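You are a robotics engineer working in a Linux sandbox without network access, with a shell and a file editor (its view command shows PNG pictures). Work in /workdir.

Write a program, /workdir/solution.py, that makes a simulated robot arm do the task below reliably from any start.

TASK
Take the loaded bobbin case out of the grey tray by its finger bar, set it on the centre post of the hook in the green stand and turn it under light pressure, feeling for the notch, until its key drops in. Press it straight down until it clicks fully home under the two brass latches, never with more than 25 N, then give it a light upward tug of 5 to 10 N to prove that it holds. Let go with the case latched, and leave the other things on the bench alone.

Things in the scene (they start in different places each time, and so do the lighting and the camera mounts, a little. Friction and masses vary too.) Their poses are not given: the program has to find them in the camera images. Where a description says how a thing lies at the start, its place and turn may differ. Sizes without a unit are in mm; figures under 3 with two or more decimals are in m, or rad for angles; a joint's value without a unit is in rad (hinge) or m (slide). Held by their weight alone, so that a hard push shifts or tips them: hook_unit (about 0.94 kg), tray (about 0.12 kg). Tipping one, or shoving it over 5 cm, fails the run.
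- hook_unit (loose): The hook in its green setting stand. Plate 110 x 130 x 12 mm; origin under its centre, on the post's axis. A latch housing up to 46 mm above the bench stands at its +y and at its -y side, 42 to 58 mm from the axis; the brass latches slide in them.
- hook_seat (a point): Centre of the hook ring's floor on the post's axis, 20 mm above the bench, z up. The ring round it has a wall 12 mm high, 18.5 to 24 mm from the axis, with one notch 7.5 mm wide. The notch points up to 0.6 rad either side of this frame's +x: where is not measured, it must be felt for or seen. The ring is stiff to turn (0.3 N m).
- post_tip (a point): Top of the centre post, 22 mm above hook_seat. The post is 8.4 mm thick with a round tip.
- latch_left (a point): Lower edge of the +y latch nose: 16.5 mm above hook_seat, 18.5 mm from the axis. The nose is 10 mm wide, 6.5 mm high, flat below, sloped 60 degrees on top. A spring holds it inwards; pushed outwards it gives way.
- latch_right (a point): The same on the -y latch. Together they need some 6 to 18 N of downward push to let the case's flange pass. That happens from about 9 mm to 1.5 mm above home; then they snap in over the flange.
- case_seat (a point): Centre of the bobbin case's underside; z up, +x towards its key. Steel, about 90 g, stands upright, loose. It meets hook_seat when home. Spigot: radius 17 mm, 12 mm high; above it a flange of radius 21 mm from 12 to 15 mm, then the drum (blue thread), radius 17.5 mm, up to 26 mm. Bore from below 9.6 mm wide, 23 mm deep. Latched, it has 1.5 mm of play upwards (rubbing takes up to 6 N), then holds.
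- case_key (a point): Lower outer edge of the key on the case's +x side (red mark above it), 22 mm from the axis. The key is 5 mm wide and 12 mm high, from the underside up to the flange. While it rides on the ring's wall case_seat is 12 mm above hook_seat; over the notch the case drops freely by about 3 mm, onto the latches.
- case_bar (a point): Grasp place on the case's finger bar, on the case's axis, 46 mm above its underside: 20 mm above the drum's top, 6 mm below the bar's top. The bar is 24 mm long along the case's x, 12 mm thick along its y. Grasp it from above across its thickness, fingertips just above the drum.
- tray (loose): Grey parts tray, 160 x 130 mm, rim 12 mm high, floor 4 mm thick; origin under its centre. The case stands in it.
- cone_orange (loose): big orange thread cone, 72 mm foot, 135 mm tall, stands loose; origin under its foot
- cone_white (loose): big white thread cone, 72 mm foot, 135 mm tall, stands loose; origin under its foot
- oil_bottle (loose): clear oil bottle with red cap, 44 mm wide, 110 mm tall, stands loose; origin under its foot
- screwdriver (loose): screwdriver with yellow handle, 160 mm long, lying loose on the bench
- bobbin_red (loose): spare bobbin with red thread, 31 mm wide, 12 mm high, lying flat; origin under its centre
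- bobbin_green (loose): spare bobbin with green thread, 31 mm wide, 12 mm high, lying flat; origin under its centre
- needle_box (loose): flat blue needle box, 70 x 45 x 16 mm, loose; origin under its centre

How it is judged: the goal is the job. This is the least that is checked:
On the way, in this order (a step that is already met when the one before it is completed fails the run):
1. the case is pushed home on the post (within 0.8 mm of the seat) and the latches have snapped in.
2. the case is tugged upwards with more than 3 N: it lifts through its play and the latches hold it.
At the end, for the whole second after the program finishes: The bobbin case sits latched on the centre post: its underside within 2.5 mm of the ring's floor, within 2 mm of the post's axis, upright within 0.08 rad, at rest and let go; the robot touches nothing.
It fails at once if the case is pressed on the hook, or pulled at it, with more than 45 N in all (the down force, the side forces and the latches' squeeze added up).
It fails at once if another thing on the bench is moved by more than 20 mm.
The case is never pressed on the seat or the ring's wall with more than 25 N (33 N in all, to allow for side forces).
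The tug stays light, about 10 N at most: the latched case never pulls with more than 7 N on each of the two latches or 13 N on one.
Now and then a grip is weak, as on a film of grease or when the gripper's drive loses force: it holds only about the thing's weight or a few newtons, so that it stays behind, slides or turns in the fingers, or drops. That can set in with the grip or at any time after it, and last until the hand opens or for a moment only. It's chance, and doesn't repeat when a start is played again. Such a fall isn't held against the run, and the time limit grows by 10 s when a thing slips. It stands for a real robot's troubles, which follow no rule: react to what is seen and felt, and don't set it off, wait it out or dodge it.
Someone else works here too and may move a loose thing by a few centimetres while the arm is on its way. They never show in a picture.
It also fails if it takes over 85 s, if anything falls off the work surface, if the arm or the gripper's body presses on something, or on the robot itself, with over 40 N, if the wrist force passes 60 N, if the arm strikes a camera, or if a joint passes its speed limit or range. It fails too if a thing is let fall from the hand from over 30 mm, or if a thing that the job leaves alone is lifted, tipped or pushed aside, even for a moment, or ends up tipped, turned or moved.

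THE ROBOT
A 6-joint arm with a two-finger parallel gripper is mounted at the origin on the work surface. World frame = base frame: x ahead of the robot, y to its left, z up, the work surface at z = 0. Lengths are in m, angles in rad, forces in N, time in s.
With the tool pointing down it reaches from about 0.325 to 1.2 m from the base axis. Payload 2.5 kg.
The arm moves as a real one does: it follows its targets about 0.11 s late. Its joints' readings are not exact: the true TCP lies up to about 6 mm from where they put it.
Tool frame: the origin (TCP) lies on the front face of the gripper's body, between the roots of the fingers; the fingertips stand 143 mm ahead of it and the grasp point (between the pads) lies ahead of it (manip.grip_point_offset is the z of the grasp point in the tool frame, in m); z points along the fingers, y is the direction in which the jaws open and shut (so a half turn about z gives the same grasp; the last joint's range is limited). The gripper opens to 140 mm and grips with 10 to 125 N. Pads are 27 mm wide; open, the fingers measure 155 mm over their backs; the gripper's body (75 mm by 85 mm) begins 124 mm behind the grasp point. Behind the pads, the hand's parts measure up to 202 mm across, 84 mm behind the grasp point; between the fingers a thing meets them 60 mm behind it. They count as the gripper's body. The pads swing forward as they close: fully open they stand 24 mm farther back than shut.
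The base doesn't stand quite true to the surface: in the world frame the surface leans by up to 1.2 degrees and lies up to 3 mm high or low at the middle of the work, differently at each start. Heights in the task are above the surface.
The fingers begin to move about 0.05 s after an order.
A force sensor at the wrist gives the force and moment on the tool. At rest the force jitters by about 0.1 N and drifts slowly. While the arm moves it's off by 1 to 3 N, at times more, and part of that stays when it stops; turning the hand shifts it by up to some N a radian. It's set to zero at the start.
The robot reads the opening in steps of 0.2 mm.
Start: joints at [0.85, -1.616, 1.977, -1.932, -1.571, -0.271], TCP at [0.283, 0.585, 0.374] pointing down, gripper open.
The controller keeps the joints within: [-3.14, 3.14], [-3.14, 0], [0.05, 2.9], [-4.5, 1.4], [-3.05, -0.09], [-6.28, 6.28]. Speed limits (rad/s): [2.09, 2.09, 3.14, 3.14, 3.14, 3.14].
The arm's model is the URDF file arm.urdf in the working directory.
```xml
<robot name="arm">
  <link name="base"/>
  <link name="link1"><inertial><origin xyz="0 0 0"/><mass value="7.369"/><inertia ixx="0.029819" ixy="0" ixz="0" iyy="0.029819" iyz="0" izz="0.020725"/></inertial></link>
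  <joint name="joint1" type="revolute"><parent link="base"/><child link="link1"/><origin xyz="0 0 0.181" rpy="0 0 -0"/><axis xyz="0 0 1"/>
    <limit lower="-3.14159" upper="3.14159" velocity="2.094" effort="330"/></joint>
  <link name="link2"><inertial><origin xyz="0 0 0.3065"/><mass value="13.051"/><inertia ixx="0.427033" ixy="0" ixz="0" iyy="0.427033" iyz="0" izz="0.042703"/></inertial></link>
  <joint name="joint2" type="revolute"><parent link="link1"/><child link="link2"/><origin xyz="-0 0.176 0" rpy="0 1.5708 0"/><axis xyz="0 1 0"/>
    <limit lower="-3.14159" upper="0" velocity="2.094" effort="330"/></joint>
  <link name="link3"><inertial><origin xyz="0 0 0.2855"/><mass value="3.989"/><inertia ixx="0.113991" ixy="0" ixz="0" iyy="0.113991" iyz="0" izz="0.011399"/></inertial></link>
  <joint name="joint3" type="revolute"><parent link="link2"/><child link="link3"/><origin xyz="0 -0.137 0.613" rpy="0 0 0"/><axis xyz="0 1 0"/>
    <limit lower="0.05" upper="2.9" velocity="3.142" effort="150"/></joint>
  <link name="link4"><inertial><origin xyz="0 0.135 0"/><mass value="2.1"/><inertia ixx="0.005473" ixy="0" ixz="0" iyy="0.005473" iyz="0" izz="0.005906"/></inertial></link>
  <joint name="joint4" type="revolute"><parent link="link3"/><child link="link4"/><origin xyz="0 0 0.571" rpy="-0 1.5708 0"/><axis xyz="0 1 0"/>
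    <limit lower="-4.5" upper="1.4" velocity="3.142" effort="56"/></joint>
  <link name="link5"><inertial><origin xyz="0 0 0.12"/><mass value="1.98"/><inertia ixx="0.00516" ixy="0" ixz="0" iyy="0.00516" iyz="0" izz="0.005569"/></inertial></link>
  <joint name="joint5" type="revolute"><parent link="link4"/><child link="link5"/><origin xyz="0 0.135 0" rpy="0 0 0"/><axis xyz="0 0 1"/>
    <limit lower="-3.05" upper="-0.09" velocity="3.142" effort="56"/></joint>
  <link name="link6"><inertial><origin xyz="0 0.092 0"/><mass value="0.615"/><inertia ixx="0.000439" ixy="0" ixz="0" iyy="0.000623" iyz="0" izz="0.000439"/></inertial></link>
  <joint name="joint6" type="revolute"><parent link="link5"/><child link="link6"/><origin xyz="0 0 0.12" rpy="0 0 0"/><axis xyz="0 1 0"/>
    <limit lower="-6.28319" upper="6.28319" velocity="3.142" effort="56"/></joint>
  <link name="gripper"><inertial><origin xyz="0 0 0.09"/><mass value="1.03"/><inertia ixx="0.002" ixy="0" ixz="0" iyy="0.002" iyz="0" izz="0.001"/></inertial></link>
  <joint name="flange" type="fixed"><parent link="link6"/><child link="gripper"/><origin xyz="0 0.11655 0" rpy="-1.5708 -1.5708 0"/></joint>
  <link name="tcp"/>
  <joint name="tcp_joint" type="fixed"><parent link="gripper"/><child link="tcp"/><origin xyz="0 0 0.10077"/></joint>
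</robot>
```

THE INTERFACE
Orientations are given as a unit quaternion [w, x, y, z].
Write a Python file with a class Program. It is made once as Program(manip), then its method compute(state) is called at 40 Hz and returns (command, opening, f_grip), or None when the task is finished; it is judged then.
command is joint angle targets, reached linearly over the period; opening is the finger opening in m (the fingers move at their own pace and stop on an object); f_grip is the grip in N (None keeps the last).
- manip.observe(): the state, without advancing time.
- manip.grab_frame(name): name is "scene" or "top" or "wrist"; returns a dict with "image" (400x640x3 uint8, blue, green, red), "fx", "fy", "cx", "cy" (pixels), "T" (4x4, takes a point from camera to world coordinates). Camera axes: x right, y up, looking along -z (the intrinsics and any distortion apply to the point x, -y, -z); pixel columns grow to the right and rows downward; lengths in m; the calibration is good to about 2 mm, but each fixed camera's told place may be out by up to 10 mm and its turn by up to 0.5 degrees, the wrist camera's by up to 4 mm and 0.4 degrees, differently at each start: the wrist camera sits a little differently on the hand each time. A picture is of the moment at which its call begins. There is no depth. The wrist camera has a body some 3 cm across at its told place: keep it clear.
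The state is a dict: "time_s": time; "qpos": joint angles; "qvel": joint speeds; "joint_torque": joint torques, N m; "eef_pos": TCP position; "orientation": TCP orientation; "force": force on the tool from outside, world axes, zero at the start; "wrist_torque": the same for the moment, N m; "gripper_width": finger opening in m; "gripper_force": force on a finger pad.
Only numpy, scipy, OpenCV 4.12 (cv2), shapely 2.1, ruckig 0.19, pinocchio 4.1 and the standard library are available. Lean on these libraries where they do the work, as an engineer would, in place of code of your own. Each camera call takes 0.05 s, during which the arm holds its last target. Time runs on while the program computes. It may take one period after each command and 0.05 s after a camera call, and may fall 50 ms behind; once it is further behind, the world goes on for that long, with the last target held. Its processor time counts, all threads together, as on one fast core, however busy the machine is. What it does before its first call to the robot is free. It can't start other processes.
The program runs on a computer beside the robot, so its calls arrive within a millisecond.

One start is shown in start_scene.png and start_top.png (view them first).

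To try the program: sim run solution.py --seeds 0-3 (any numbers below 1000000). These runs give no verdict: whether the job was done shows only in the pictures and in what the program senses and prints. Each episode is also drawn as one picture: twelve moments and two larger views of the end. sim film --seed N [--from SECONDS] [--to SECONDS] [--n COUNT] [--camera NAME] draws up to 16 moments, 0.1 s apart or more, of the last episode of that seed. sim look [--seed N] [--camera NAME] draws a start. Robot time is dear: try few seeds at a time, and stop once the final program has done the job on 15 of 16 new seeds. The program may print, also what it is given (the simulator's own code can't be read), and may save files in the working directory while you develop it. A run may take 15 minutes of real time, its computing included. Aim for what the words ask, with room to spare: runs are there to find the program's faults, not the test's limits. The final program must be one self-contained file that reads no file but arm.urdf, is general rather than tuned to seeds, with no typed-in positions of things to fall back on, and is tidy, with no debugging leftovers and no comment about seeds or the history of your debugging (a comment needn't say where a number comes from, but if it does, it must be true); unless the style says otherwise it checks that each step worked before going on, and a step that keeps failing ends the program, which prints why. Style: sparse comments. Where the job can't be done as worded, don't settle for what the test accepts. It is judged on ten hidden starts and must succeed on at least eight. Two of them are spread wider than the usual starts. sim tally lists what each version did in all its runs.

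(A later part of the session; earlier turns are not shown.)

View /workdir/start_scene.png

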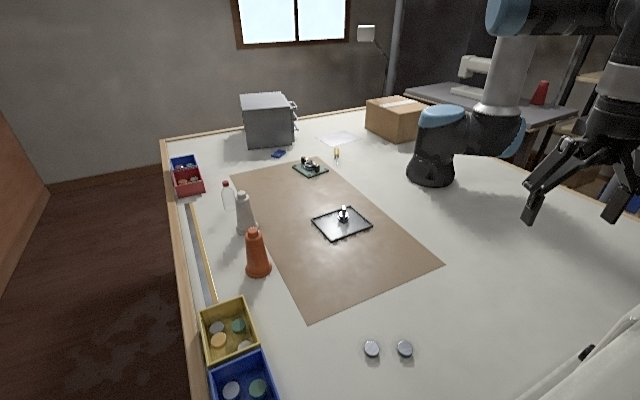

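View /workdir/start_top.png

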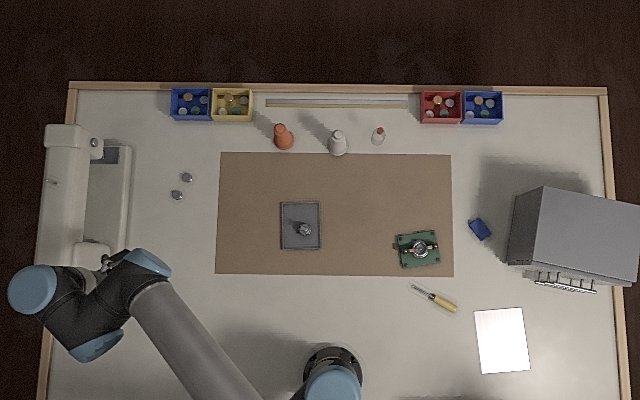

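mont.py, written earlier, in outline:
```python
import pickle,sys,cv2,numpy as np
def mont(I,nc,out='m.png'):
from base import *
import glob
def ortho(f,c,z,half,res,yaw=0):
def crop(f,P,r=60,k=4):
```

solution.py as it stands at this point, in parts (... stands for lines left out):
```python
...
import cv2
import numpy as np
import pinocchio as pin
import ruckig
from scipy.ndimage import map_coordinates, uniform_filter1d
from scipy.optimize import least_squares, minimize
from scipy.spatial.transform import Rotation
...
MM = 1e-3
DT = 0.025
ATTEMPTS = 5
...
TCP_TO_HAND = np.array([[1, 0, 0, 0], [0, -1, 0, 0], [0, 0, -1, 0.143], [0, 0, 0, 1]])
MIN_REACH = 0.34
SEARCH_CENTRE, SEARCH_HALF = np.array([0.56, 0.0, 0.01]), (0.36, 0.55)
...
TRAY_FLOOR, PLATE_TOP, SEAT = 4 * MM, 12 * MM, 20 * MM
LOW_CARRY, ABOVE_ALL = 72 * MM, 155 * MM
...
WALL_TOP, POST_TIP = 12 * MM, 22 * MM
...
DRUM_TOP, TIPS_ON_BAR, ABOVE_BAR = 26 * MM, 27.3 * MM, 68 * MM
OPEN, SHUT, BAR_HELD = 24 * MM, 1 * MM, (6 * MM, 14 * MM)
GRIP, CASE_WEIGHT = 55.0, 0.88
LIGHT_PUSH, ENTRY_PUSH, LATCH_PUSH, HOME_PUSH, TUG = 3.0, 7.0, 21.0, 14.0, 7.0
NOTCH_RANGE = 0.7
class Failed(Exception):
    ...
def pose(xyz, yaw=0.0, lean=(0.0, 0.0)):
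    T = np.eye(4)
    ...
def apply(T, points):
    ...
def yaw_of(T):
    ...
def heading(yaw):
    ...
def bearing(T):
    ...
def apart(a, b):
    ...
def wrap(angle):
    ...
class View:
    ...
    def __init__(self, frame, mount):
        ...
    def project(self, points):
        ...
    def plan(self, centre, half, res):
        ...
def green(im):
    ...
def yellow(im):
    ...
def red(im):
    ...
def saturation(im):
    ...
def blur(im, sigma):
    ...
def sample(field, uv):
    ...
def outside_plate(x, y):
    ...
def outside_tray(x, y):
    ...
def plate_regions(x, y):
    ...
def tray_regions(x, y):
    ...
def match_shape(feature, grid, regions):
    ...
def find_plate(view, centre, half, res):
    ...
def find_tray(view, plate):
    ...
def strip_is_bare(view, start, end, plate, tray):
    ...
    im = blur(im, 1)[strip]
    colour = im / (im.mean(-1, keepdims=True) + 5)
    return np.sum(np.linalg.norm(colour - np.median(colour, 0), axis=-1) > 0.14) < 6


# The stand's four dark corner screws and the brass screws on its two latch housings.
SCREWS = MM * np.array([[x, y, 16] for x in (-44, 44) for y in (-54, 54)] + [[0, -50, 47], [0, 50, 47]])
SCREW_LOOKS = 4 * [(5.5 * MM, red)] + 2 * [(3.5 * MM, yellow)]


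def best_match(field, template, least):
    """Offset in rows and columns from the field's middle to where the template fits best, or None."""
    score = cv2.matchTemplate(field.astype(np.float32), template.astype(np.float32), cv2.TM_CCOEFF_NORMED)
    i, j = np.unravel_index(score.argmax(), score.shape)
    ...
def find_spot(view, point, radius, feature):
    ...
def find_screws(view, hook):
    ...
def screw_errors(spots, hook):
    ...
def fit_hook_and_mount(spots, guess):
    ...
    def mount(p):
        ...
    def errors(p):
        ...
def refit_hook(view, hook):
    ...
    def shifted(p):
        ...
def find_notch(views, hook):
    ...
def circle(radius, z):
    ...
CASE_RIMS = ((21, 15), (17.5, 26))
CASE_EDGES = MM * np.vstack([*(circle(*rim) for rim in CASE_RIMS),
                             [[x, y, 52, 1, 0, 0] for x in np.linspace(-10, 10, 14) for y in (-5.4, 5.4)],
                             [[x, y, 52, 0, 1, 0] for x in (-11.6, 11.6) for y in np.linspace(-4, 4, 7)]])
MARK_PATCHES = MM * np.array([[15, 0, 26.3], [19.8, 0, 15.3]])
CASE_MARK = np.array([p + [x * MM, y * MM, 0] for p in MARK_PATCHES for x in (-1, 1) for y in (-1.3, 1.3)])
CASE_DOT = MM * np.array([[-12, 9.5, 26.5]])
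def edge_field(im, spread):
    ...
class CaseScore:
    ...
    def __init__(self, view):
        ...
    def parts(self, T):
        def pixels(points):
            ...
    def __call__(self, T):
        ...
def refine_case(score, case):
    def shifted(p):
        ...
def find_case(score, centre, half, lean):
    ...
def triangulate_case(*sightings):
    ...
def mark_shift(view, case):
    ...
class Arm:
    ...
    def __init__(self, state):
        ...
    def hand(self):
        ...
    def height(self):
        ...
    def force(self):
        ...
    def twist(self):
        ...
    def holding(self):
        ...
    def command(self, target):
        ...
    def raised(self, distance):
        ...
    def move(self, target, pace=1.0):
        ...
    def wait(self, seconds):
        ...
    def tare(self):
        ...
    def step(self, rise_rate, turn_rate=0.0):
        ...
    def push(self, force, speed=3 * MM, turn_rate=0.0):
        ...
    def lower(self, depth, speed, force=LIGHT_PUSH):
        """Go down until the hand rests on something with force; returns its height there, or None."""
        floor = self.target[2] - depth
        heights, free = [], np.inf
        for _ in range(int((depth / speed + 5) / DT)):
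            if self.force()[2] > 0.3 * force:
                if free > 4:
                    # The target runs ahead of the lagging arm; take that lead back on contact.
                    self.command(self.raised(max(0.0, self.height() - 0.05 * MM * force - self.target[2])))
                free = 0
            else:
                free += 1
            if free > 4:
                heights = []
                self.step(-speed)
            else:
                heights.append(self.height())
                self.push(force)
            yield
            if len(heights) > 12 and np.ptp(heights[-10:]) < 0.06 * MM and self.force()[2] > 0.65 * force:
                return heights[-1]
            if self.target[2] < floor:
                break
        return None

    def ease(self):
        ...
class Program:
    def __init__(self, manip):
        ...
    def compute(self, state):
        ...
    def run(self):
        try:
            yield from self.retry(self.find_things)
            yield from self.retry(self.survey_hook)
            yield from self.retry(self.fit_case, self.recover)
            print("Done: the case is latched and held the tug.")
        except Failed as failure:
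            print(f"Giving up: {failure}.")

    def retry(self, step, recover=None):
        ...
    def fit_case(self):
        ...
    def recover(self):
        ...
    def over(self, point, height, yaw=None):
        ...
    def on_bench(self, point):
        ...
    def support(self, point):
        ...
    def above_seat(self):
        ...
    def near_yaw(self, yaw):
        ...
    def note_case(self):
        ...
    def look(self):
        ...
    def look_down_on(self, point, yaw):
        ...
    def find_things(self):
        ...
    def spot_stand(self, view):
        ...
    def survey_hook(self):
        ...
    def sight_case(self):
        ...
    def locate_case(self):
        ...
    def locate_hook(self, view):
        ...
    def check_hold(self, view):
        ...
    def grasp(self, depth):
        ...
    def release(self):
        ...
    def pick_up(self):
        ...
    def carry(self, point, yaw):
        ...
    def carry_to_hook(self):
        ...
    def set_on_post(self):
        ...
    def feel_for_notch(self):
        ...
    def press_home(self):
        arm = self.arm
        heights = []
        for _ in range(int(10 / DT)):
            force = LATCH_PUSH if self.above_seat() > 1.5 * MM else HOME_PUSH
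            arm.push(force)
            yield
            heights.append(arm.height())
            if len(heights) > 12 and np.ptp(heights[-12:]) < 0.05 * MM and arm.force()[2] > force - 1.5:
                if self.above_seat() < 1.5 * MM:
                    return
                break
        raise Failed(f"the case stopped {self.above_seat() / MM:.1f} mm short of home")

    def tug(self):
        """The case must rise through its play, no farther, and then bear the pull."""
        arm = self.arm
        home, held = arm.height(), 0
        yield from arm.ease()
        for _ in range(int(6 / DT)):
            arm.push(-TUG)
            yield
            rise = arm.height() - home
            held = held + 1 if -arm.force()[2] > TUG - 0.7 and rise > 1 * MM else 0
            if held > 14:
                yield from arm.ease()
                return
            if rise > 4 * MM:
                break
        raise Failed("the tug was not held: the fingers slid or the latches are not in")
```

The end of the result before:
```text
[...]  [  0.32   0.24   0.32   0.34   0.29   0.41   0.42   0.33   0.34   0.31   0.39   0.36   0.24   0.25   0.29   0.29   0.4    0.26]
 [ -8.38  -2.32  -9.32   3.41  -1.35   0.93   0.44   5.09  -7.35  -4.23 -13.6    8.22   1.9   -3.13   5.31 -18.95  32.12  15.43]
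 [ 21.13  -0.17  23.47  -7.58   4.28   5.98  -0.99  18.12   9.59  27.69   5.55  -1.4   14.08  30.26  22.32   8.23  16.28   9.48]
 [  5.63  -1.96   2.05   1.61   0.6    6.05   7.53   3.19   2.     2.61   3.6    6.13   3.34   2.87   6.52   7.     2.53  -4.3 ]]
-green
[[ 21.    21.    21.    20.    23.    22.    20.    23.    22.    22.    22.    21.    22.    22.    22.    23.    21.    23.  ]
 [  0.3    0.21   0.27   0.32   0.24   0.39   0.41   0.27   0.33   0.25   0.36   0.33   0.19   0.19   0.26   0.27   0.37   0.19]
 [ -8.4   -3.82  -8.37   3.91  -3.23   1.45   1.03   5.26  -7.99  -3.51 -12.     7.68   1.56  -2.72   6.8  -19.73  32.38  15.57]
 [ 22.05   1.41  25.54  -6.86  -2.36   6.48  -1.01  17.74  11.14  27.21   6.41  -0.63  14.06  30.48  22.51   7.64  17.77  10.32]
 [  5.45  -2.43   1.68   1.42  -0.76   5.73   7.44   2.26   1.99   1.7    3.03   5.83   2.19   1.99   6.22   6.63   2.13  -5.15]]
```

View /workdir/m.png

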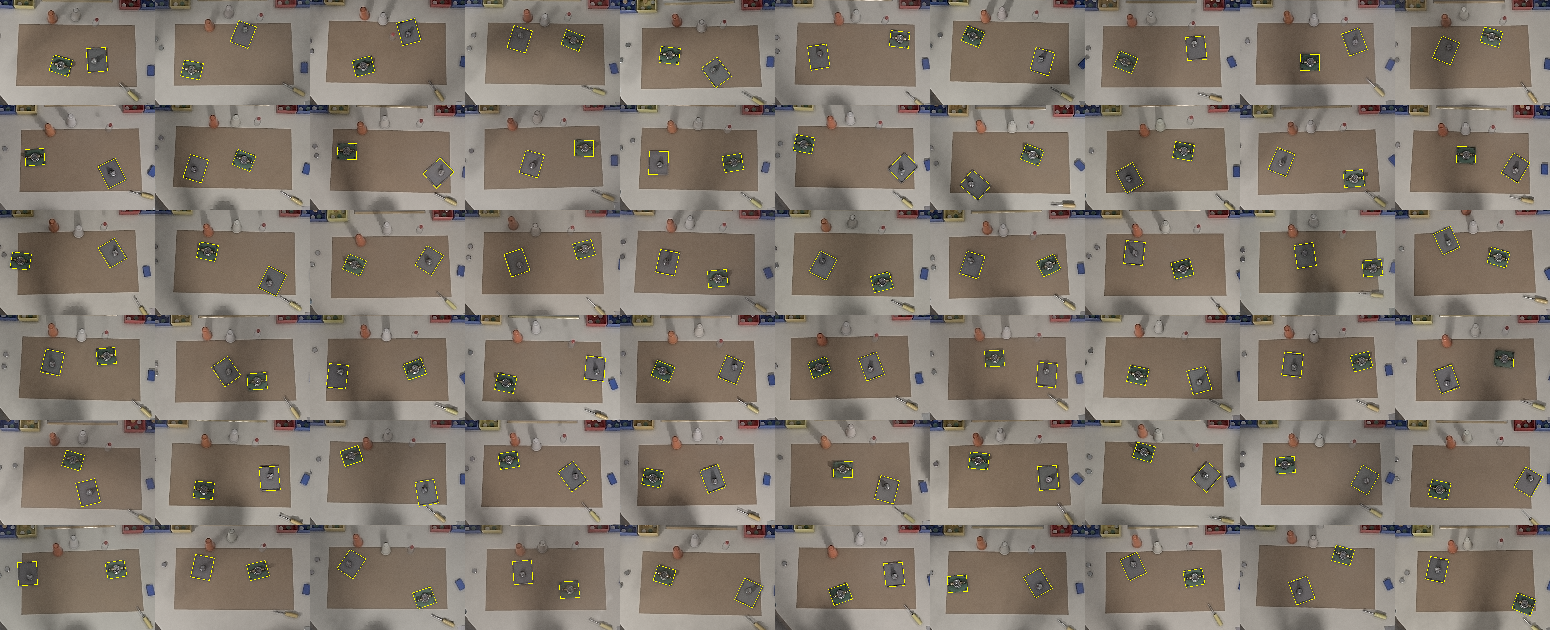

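```bash
cd /workdir; cat > e8.py <<'E'
exec(open('ed.py').read())
rep('(5.5 * MM, red)]','(5.5 * MM, lambda im: -green(im))]')
rep('''                if self.above_seat() < 1.5 * MM:
                    return
''','''                if self.above_seat() < 1.5 * MM:
                    print(f"Home: {self.above_seat() / MM:.1f} mm above the seat, at most {peak:.1f} N.")
                    return
''')
rep('''        heights = []
        for _ in range(int(10 / DT)):''','''        heights, peak = [], 0.0
        for _ in range(int(10 / DT)):''')
rep('''            heights.append(arm.height())
            if len(heights) > 12 and np.ptp(heights[-12:])''','''            heights.append(arm.height())
            peak = max(peak, arm.force()[2])
            if len(heights) > 12 and np.ptp(heights[-12:])''')
rep('''            if held > 14:
''','''            if held > 14:
                print(f"Tug: held {-arm.force()[2]:.1f} N after rising {rise / MM:.1f} mm.")
''')
rep('"Done: the case is latched and held the tug."','"Done: the case is latched and let go."')
open('solution.py','w').write(s)
E
python3 e8.py; awk 'length>120' solution.py; sed -n '1,40p;345,470p' solution.py; sim run solution.py --seeds 1000-1007 | grep -v drawn
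```

```text
"""Take the bobbin case from the tray, key it into the hook, latch it and prove that it holds."""
import cv2
import numpy as np
import pinocchio as pin
import ruckig
from scipy.ndimage import map_coordinates, uniform_filter1d
from scipy.optimize import least_squares, minimize
from scipy.spatial.transform import Rotation

cv2.setNumThreads(1)

MM = 1e-3
DT = 0.025
ATTEMPTS = 5

# The hand frame lies between the fingertips, z up, x towards the wrist camera.
TCP_TO_HAND = np.array([[1, 0, 0, 0], [0, -1, 0, 0], [0, 0, -1, 0.143], [0, 0, 0, 1]])
MIN_REACH = 0.34
SEARCH_CENTRE, SEARCH_HALF = np.array([0.56, 0.0, 0.01]), (0.36, 0.55)

# Heights above the bench.
TRAY_FLOOR, PLATE_TOP, SEAT = 4 * MM, 12 * MM, 20 * MM
LOW_CARRY, ABOVE_ALL = 72 * MM, 155 * MM
# Heights above the hook's seat.
WALL_TOP, POST_TIP = 12 * MM, 22 * MM
# Heights above the case's underside.
DRUM_TOP, TIPS_ON_BAR, ABOVE_BAR = 26 * MM, 27.3 * MM, 68 * MM

OPEN, SHUT, BAR_HELD = 24 * MM, 1 * MM, (6 * MM, 14 * MM)
GRIP, CASE_WEIGHT = 55.0, 0.88
LIGHT_PUSH, ENTRY_PUSH, LATCH_PUSH, HOME_PUSH, TUG = 3.0, 7.0, 21.0, 14.0, 7.0
NOTCH_RANGE = 0.7


class Failed(Exception):
    """A step did not work."""


def pose(xyz, yaw=0.0, lean=(0.0, 0.0)):
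    T = np.eye(4)
        turns[:, :2, 3] = grid[i, j, :2]
        candidates.append(turns[score(turns).argmax()].copy())
    case = max((refine_case(score, T) for T in sorted(candidates, key=score)[-2:]), key=score)
    return case if score.parts(case)[0] > 0.27 and score(case) > 0.36 else None


def triangulate_case(*sightings):
    """Where the sight lines to the drum meet, from (view, case pose) pairs; returns the case's underside."""
    up = np.array([0, 0, DRUM_TOP])
    rays = [(case[:3, 3] + up - view.T[:3, 3], view.T[:3, 3]) for view, case in sightings]
    across = [(np.eye(3) - np.outer(d, d) / (d @ d), origin) for d, origin in rays]
    return np.linalg.solve(sum(A for A, _ in across), sum(A @ origin for A, origin in across)) - up


def mark_shift(view, case):
    """How far forwards and to the left the red mark of the held case appears from its nominal place, or None."""
    patches = view.project(apply(case, MARK_PATCHES))
    centre = patches.mean(0)
    scale = np.linalg.norm(view.project(apply(case, MARK_PATCHES + [0, MM, 0])) - patches, axis=1).mean() / MM
    row, col = np.mgrid[-17:18, -10:11]
    template = sum(np.clip(2.2 * MM * scale + 0.5 - np.maximum(abs(col - u), abs(row - v)), 0, 1)
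                   for u, v in patches - centre)
    field = cv2.getRectSubPix(red(blur(view.image, 0.7)), (37, 59), tuple(centre))
    offset = best_match(field, template, 0.6)
    return None if offset is None else -offset / scale


# Motion

class Arm:
    """Drives the hand frame; a target is (x, y, z, yaw, lean about x, lean about y)."""

    def __init__(self, state):
        self.model = pin.buildModelFromUrdf("arm.urdf")
        self.data = self.model.createData()
        self.tcp = self.model.getFrameId("tcp")
        self.state = state
        self.q = np.array(state["qpos"])
        self.target = np.r_[self.hand()[:3, 3], yaw_of(self.hand()), 0, 0]
        self.opening = state["gripper_width"]
        self.force_zero, self.twist_zero = np.zeros(3), 0.0

    def hand(self):
        pin.framesForwardKinematics(self.model, self.data, np.array(self.state["qpos"]))
        return self.data.oMf[self.tcp].homogeneous @ TCP_TO_HAND

    def height(self):
        return self.hand()[2, 3]

    def force(self):
        return self.state["force"] - self.force_zero

    def twist(self):
        return self.state["wrist_torque"][2] - self.twist_zero

    def holding(self):
        return BAR_HELD[0] < self.state["gripper_width"] < BAR_HELD[1]

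    def command(self, target):
        self.target = np.array(target, float)
        goal = pin.SE3(pose(target[:3], target[3], target[4:]) @ TCP_TO_HAND)
        for _ in range(4):
            jacobian = pin.computeFrameJacobian(self.model, self.data, self.q, self.tcp)
            pin.framesForwardKinematics(self.model, self.data, self.q)
            self.q = self.q + np.linalg.solve(jacobian, pin.log6(self.data.oMf[self.tcp].actInv(goal)).vector)

    def raised(self, distance):
        return self.target + np.r_[pose(0, 0, self.target[4:])[:3, 2] * distance, 0, 0, 0]

    def move(self, target, pace=1.0):
        plan = ruckig.InputParameter(6)
        plan.current_position, plan.target_position = list(self.target), list(target)
        plan.synchronization = ruckig.Synchronization.Phase
        plan.max_velocity = list(pace * np.array([0.45, 0.45, 0.3, 1.8, 0.2, 0.2]))
        plan.max_acceleration = list(pace * np.array([1.2, 1.2, 1.0, 5, 1, 1]))
        plan.max_jerk = list(pace * np.array([8, 8, 8, 30, 10, 10]))
        path = ruckig.Trajectory(6)
        ruckig.Ruckig(6).calculate(plan, path)
        t, rate = 0.0, 1.0
        while t < path.duration:
            t, before = min(t + rate * DT, path.duration), self.q
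            self.command(np.array(path.at_time(t)[0]))
            # The path's clock slows down where a joint would pass 70 % of its speed limit.
            load = np.max(abs(self.q - before) / self.model.velocityLimit) / DT
            rate = min(1.0, 0.7 * rate / max(load, 1e-6))
            yield

    def wait(self, seconds):
        for _ in range(round(seconds / DT)):
            yield

    def tare(self):
        yield from self.wait(0.25)
        readings = []
        for _ in range(6):
            yield
            readings.append([*self.state["force"], self.state["wrist_torque"][2]])
        mean = np.mean(readings, 0)
        self.force_zero, self.twist_zero = mean[:3], mean[3]

    def step(self, rise_rate, turn_rate=0.0):
        """One period along and about the hand's axis, giving way to side forces."""
        side = self.force()[:2]
        excess = side * max(0.0, 1 - 0.5 / (np.linalg.norm(side) + 1e-9))
        drift = np.clip(0.6 * MM * excess, -3 * MM, 3 * MM)
        self.command(self.raised(rise_rate * DT) + np.r_[drift, 0, turn_rate, 0, 0] * DT)

    def push(self, force, speed=3 * MM, turn_rate=0.0):
        """One period of regulating the downward force; a negative force pulls."""
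        self.step(np.clip(0.28 * MM * (self.force()[2] - force), -speed, speed), turn_rate)

    def lower(self, depth, speed, force=LIGHT_PUSH):
        """Go down until the hand rests on something with force; returns its height there, or None."""
        floor = self.target[2] - depth
        heights, free = [], np.inf
        for _ in range(int((depth / speed + 5) / DT)):
            if self.force()[2] > 0.3 * force:
                if free > 4:
                    # The target runs ahead of the lagging arm; take that lead back on contact.
                    self.command(self.raised(max(0.0, self.height() - 0.05 * MM * force - self.target[2])))
                free = 0
            else:
                free += 1
            if free > 4:
                heights = []
                self.step(-speed)
seed 1000: ran (52.65 s)
  peaks (forces smoothed over 0.04 s; joint_speed as a share of its limit): {'wrist_N': 12.29, 'joint_speed': 0.65}; upsets: ['hook_unit was moved 30 mm at 0.9 s']
  printed:
    Home: 0.1 mm above the seat, at most 13.0 N.
    42.2 s, attempt 1: the tug was not held: the fingers slid or the latches are not in
    Home: 0.2 mm above the seat, at most 12.8 N.
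    Tug: held 6.7 N after rising 1.9 mm.
    Done: the case is latched and let go.
seed 1001: ran (43.8 s)
  peaks (forces smoothed over 0.04 s; joint_speed as a share of its limit): {'wrist_N': 11.97, 'joint_speed': 0.64}; upsets: ['hook_unit was moved 31 mm at 2.4 s']
  printed:
    Home: -0.2 mm above the seat, at most 12.6 N.
    Tug: held 6.6 N after rising 1.6 mm.
    Done: the case is latched and let go.
seed 1002: ran (50.39 s, 0.07 s of it while the program computed)
  peaks (forces smoothed over 0.04 s; joint_speed as a share of its limit): {'wrist_N': 11.6, 'joint_speed': 0.64}
  printed:
    21.5 s, attempt 1: the case slid out of the hand
    Home: -0.1 mm above the seat, at most 12.7 N.
    Tug: held 6.5 N after rising 1.6 mm.
    Done: the case is latched and let go.
seed 1003: ran (42.01 s, 0.06 s of it while the program computed)
  peaks (forces smoothed over 0.04 s; joint_speed as a share of its limit): {'wrist_N': 11.78, 'joint_speed': 0.63}; upsets: ['hook_unit was moved 34 mm at 2.0 s']
  printed:
    Home: 0.0 mm above the seat, at most 12.5 N.
    Tug: held 6.8 N after rising 1.9 mm.
    Done: the case is latched and let go.
seed 1004: ran (44.75 s)
  peaks (forces smoothed over 0.04 s; joint_speed as a share of its limit): {'wrist_N': 12.42, 'joint_speed': 0.64}; upsets: ['hook_unit was moved 32 mm at 1.8 s']
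  printed:
    Home: -0.2 mm above the seat, at most 13.1 N.
    Tug: held 6.8 N after rising 1.8 mm.
    Done: the case is latched and let go.
seed 1005: ran (42.7 s)
  peaks (forces smoothed over 0.04 s; joint_speed as a share of its limit): {'wrist_N': 12.45, 'joint_speed': 0.66}
  printed:
    Home: -0.1 mm above the seat, at most 13.1 N.
    Tug: held 6.7 N after rising 1.9 mm.
    Done: the case is latched and let go.
seed 1006: ran (40.28 s)
  peaks (forces smoothed over 0.04 s; joint_speed as a share of its limit): {'wrist_N': 11.73, 'joint_speed': 0.64}; upsets: ['hook_unit was moved 27 mm at 1.1 s']
  printed:
    Home: 0.1 mm above the seat, at most 12.5 N.
    Tug: held 6.9 N after rising 1.8 mm.
    Done: the case is latched and let go.
seed 1007: ran (42.83 s)
  peaks (forces smoothed over 0.04 s; joint_speed as a share of its limit): {'wrist_N': 11.57, 'joint_speed': 0.63}; upsets: ['hook_unit was moved 19 mm at 0.8 s']
  printed:
    Home: 0.0 mm above the seat, at most 12.6 N.
    Tug: held 6.9 N after rising 1.6 mm.
    Done: the case is latched and let go.
8 run
```

```bash
cd /workdir; sim run solution.py --seeds 1008-1015 | grep -v drawn; python3 -c "
from mont import *
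I=[cv2.imread(glob.glob('pics/film_*_%d.png'%s)[0]) for s in range(1000,1016)]
mont([np.hstack([i[790:1040,170:450],cv2.resize(i[730:1080,720:1112],(280,250))]) for i in I],4)"
```

View /workdir/m.png

```text
seed 1008: ran (44.78 s)
  peaks (forces smoothed over 0.04 s; joint_speed as a share of its limit): {'wrist_N': 11.74, 'joint_speed': 0.64}; upsets: ['hook_unit was moved 19 mm at 0.7 s']
  printed:
    Home: -0.2 mm above the seat, at most 12.5 N.
    Tug: held 6.8 N after rising 1.8 mm.
    Done: the case is latched and let go.
seed 1009: ran (40.08 s)
  peaks (forces smoothed over 0.04 s; joint_speed as a share of its limit): {'wrist_N': 12.42, 'joint_speed': 0.66}; upsets: ['hook_unit was moved 32 mm at 1.7 s']
  printed:
    Home: -0.1 mm above the seat, at most 13.4 N.
    Tug: held 6.8 N after rising 1.9 mm.
    Done: the case is latched and let go.
seed 1010: ran (50.38 s, 0.05 s of it while the program computed)
  peaks (forces smoothed over 0.04 s; joint_speed as a share of its limit): {'wrist_N': 16.93, 'joint_speed': 0.65}
  printed:
    Home: -1.6 mm above the seat, at most 12.5 N.
    39.3 s, attempt 1: the tug was not held: the fingers slid or the latches are not in
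    Home: -1.1 mm above the seat, at most 15.9 N.
    Tug: held 6.5 N after rising 1.8 mm.
    Done: the case is latched and let go.
seed 1011: ran (39.14 s, 0.12 s of it while the program computed)
  peaks (forces smoothed over 0.04 s; joint_speed as a share of its limit): {'wrist_N': 11.95, 'joint_speed': 0.65}; upsets: ['hook_unit was moved 32 mm at 0.9 s']
  printed:
    Home: 0.1 mm above the seat, at most 12.9 N.
    Tug: held 7.0 N after rising 1.7 mm.
    Done: the case is latched and let go.
seed 1012: ran (41.18 s)
  peaks (forces smoothed over 0.04 s; joint_speed as a share of its limit): {'wrist_N': 12.51, 'joint_speed': 0.7}
  printed:
    Home: 0.0 mm above the seat, at most 13.0 N.
    Tug: held 6.7 N after rising 1.9 mm.
    Done: the case is latched and let go.
seed 1013: ran (41.25 s)
  peaks (forces smoothed over 0.04 s; joint_speed as a share of its limit): {'wrist_N': 11.51, 'joint_speed': 0.63}; upsets: ['hook_unit was moved 30 mm at 2.1 s']
  printed:
    Home: -0.0 mm above the seat, at most 12.5 N.
    Tug: held 6.7 N after rising 2.0 mm.
    Done: the case is latched and let go.
seed 1014: ran (40.03 s)
  peaks (forces smoothed over 0.04 s; joint_speed as a share of its limit): {'wrist_N': 11.83, 'joint_speed': 0.63}
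  printed:
    Home: -0.1 mm above the seat, at most 12.7 N.
    Tug: held 6.8 N after rising 1.9 mm.
    Done: the case is latched and let go.
seed 1015: ran (42.11 s, 0.06 s of it while the program computed)
  peaks (forces smoothed over 0.04 s; joint_speed as a share of its limit): {'wrist_N': 12.0, 'joint_speed': 0.67}; upsets: ['hook_unit was moved 29 mm at 0.9 s']
  printed:
    Home: -0.1 mm above the seat, at most 12.7 N.
    Tug: held 6.9 N after rising 1.8 mm.
    Done: the case is latched and let go.
8 run
```

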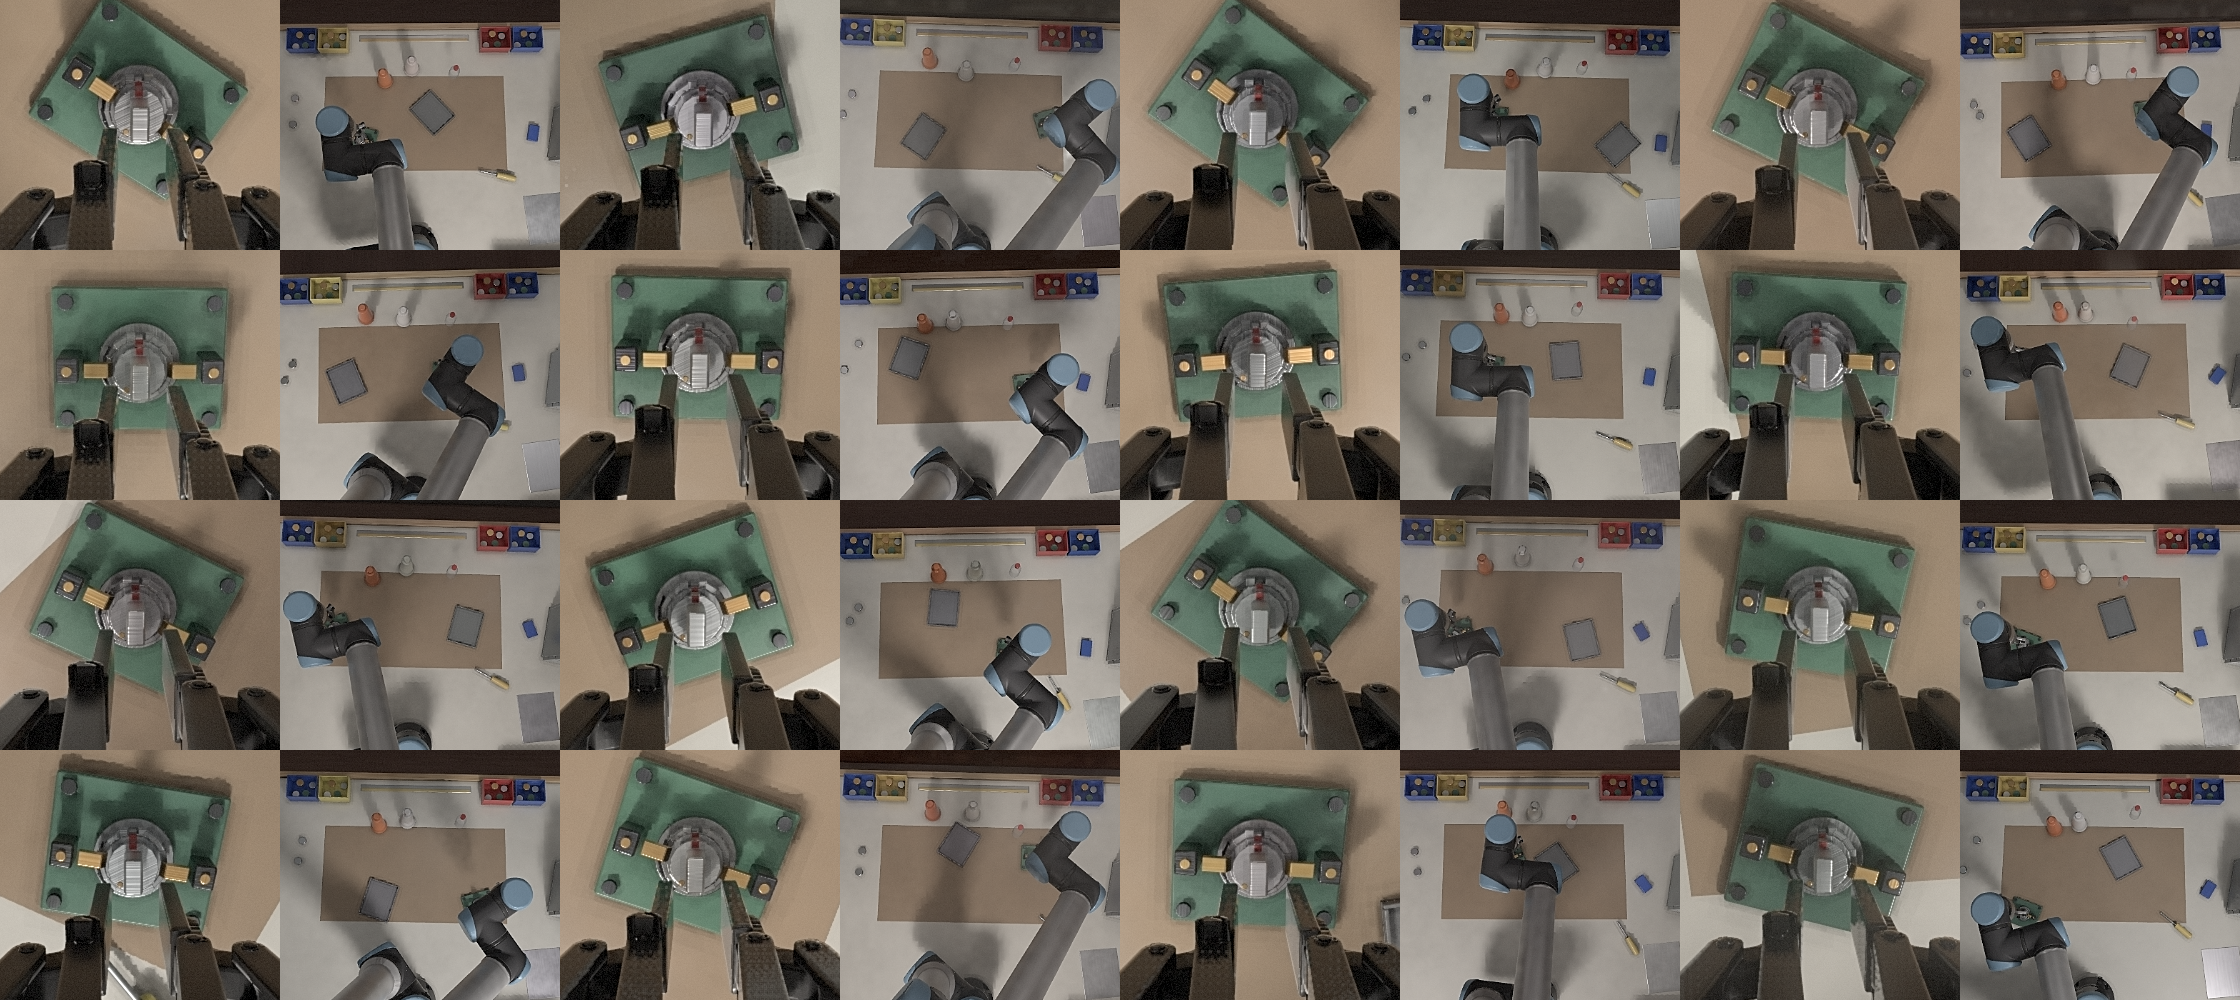

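```bash
cd /workdir; mkdir -p dev_files; for f in *.py *.txt *.sh m.png m2.png d; do [ "$f" != solution.py ] && mv "$f" dev_files/; done; rm -rf __pycache__; ls; sim tally | tail -30; grep -n -i "seed\|pickle\|open(" solution.py
```

```text
arm.urdf
dev_files
pics
solution.py
start_scene.png
start_top.png
version 1, probe.py: 1 runs, on seeds 1; peak wrist force 0 N, highest fall 0 mm, largest shift of a thing to be left alone 0 mm
version 2, p2.py: 3 runs, on seeds 1-3; peak wrist force 2 N, highest fall 0 mm, largest shift of a thing to be left alone 0 mm
version 3, p3.py: 2 runs, on seeds 14,16; peak wrist force 10 N, highest fall 0 mm, largest shift of a thing to be left alone 0 mm
version 4, dev.py: 2 runs, on seeds 14,16; peak wrist force 12 N, highest fall 0 mm, largest shift of a thing to be left alone 0 mm
version 5, dev.py: 6 runs, on seeds 0-5; peak wrist force 14 N, highest fall 0 mm, largest shift of a thing to be left alone 0 mm
version 6, dev.py: 6 runs, on seeds 4,6-8,11,13; peak wrist force 4 N, highest fall 0 mm, largest shift of a thing to be left alone 0 mm
version 7, dev.py: 7 runs, on seeds 4,6-8,11,13,24; peak wrist force 13 N, highest fall 0 mm, largest shift of a thing to be left alone 0 mm
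version 8, dev_tray.py: 1 runs, on seeds 26; peak wrist force 12 N, highest fall 11 mm, largest shift of a thing to be left alone 0 mm
version 9, dev_mat.py: 1 runs, on seeds 27; peak wrist force 12 N, highest fall 14 mm, largest shift of a thing to be left alone 0 mm
version 10, dev_post.py: 1 runs, on seeds 28; peak wrist force 12 N, highest fall 4 mm, largest shift of a thing to be left alone 0 mm
version 11, dev_back.py: 1 runs, on seeds 29; peak wrist force 12 N, highest fall 0 mm, largest shift of a thing to be left alone 0 mm
version 12, solution.py as it stands: 16 runs, on seeds 1000-1015; peak wrist force 17 N, highest fall 0 mm, largest shift of a thing to be left alone 0 mm
```

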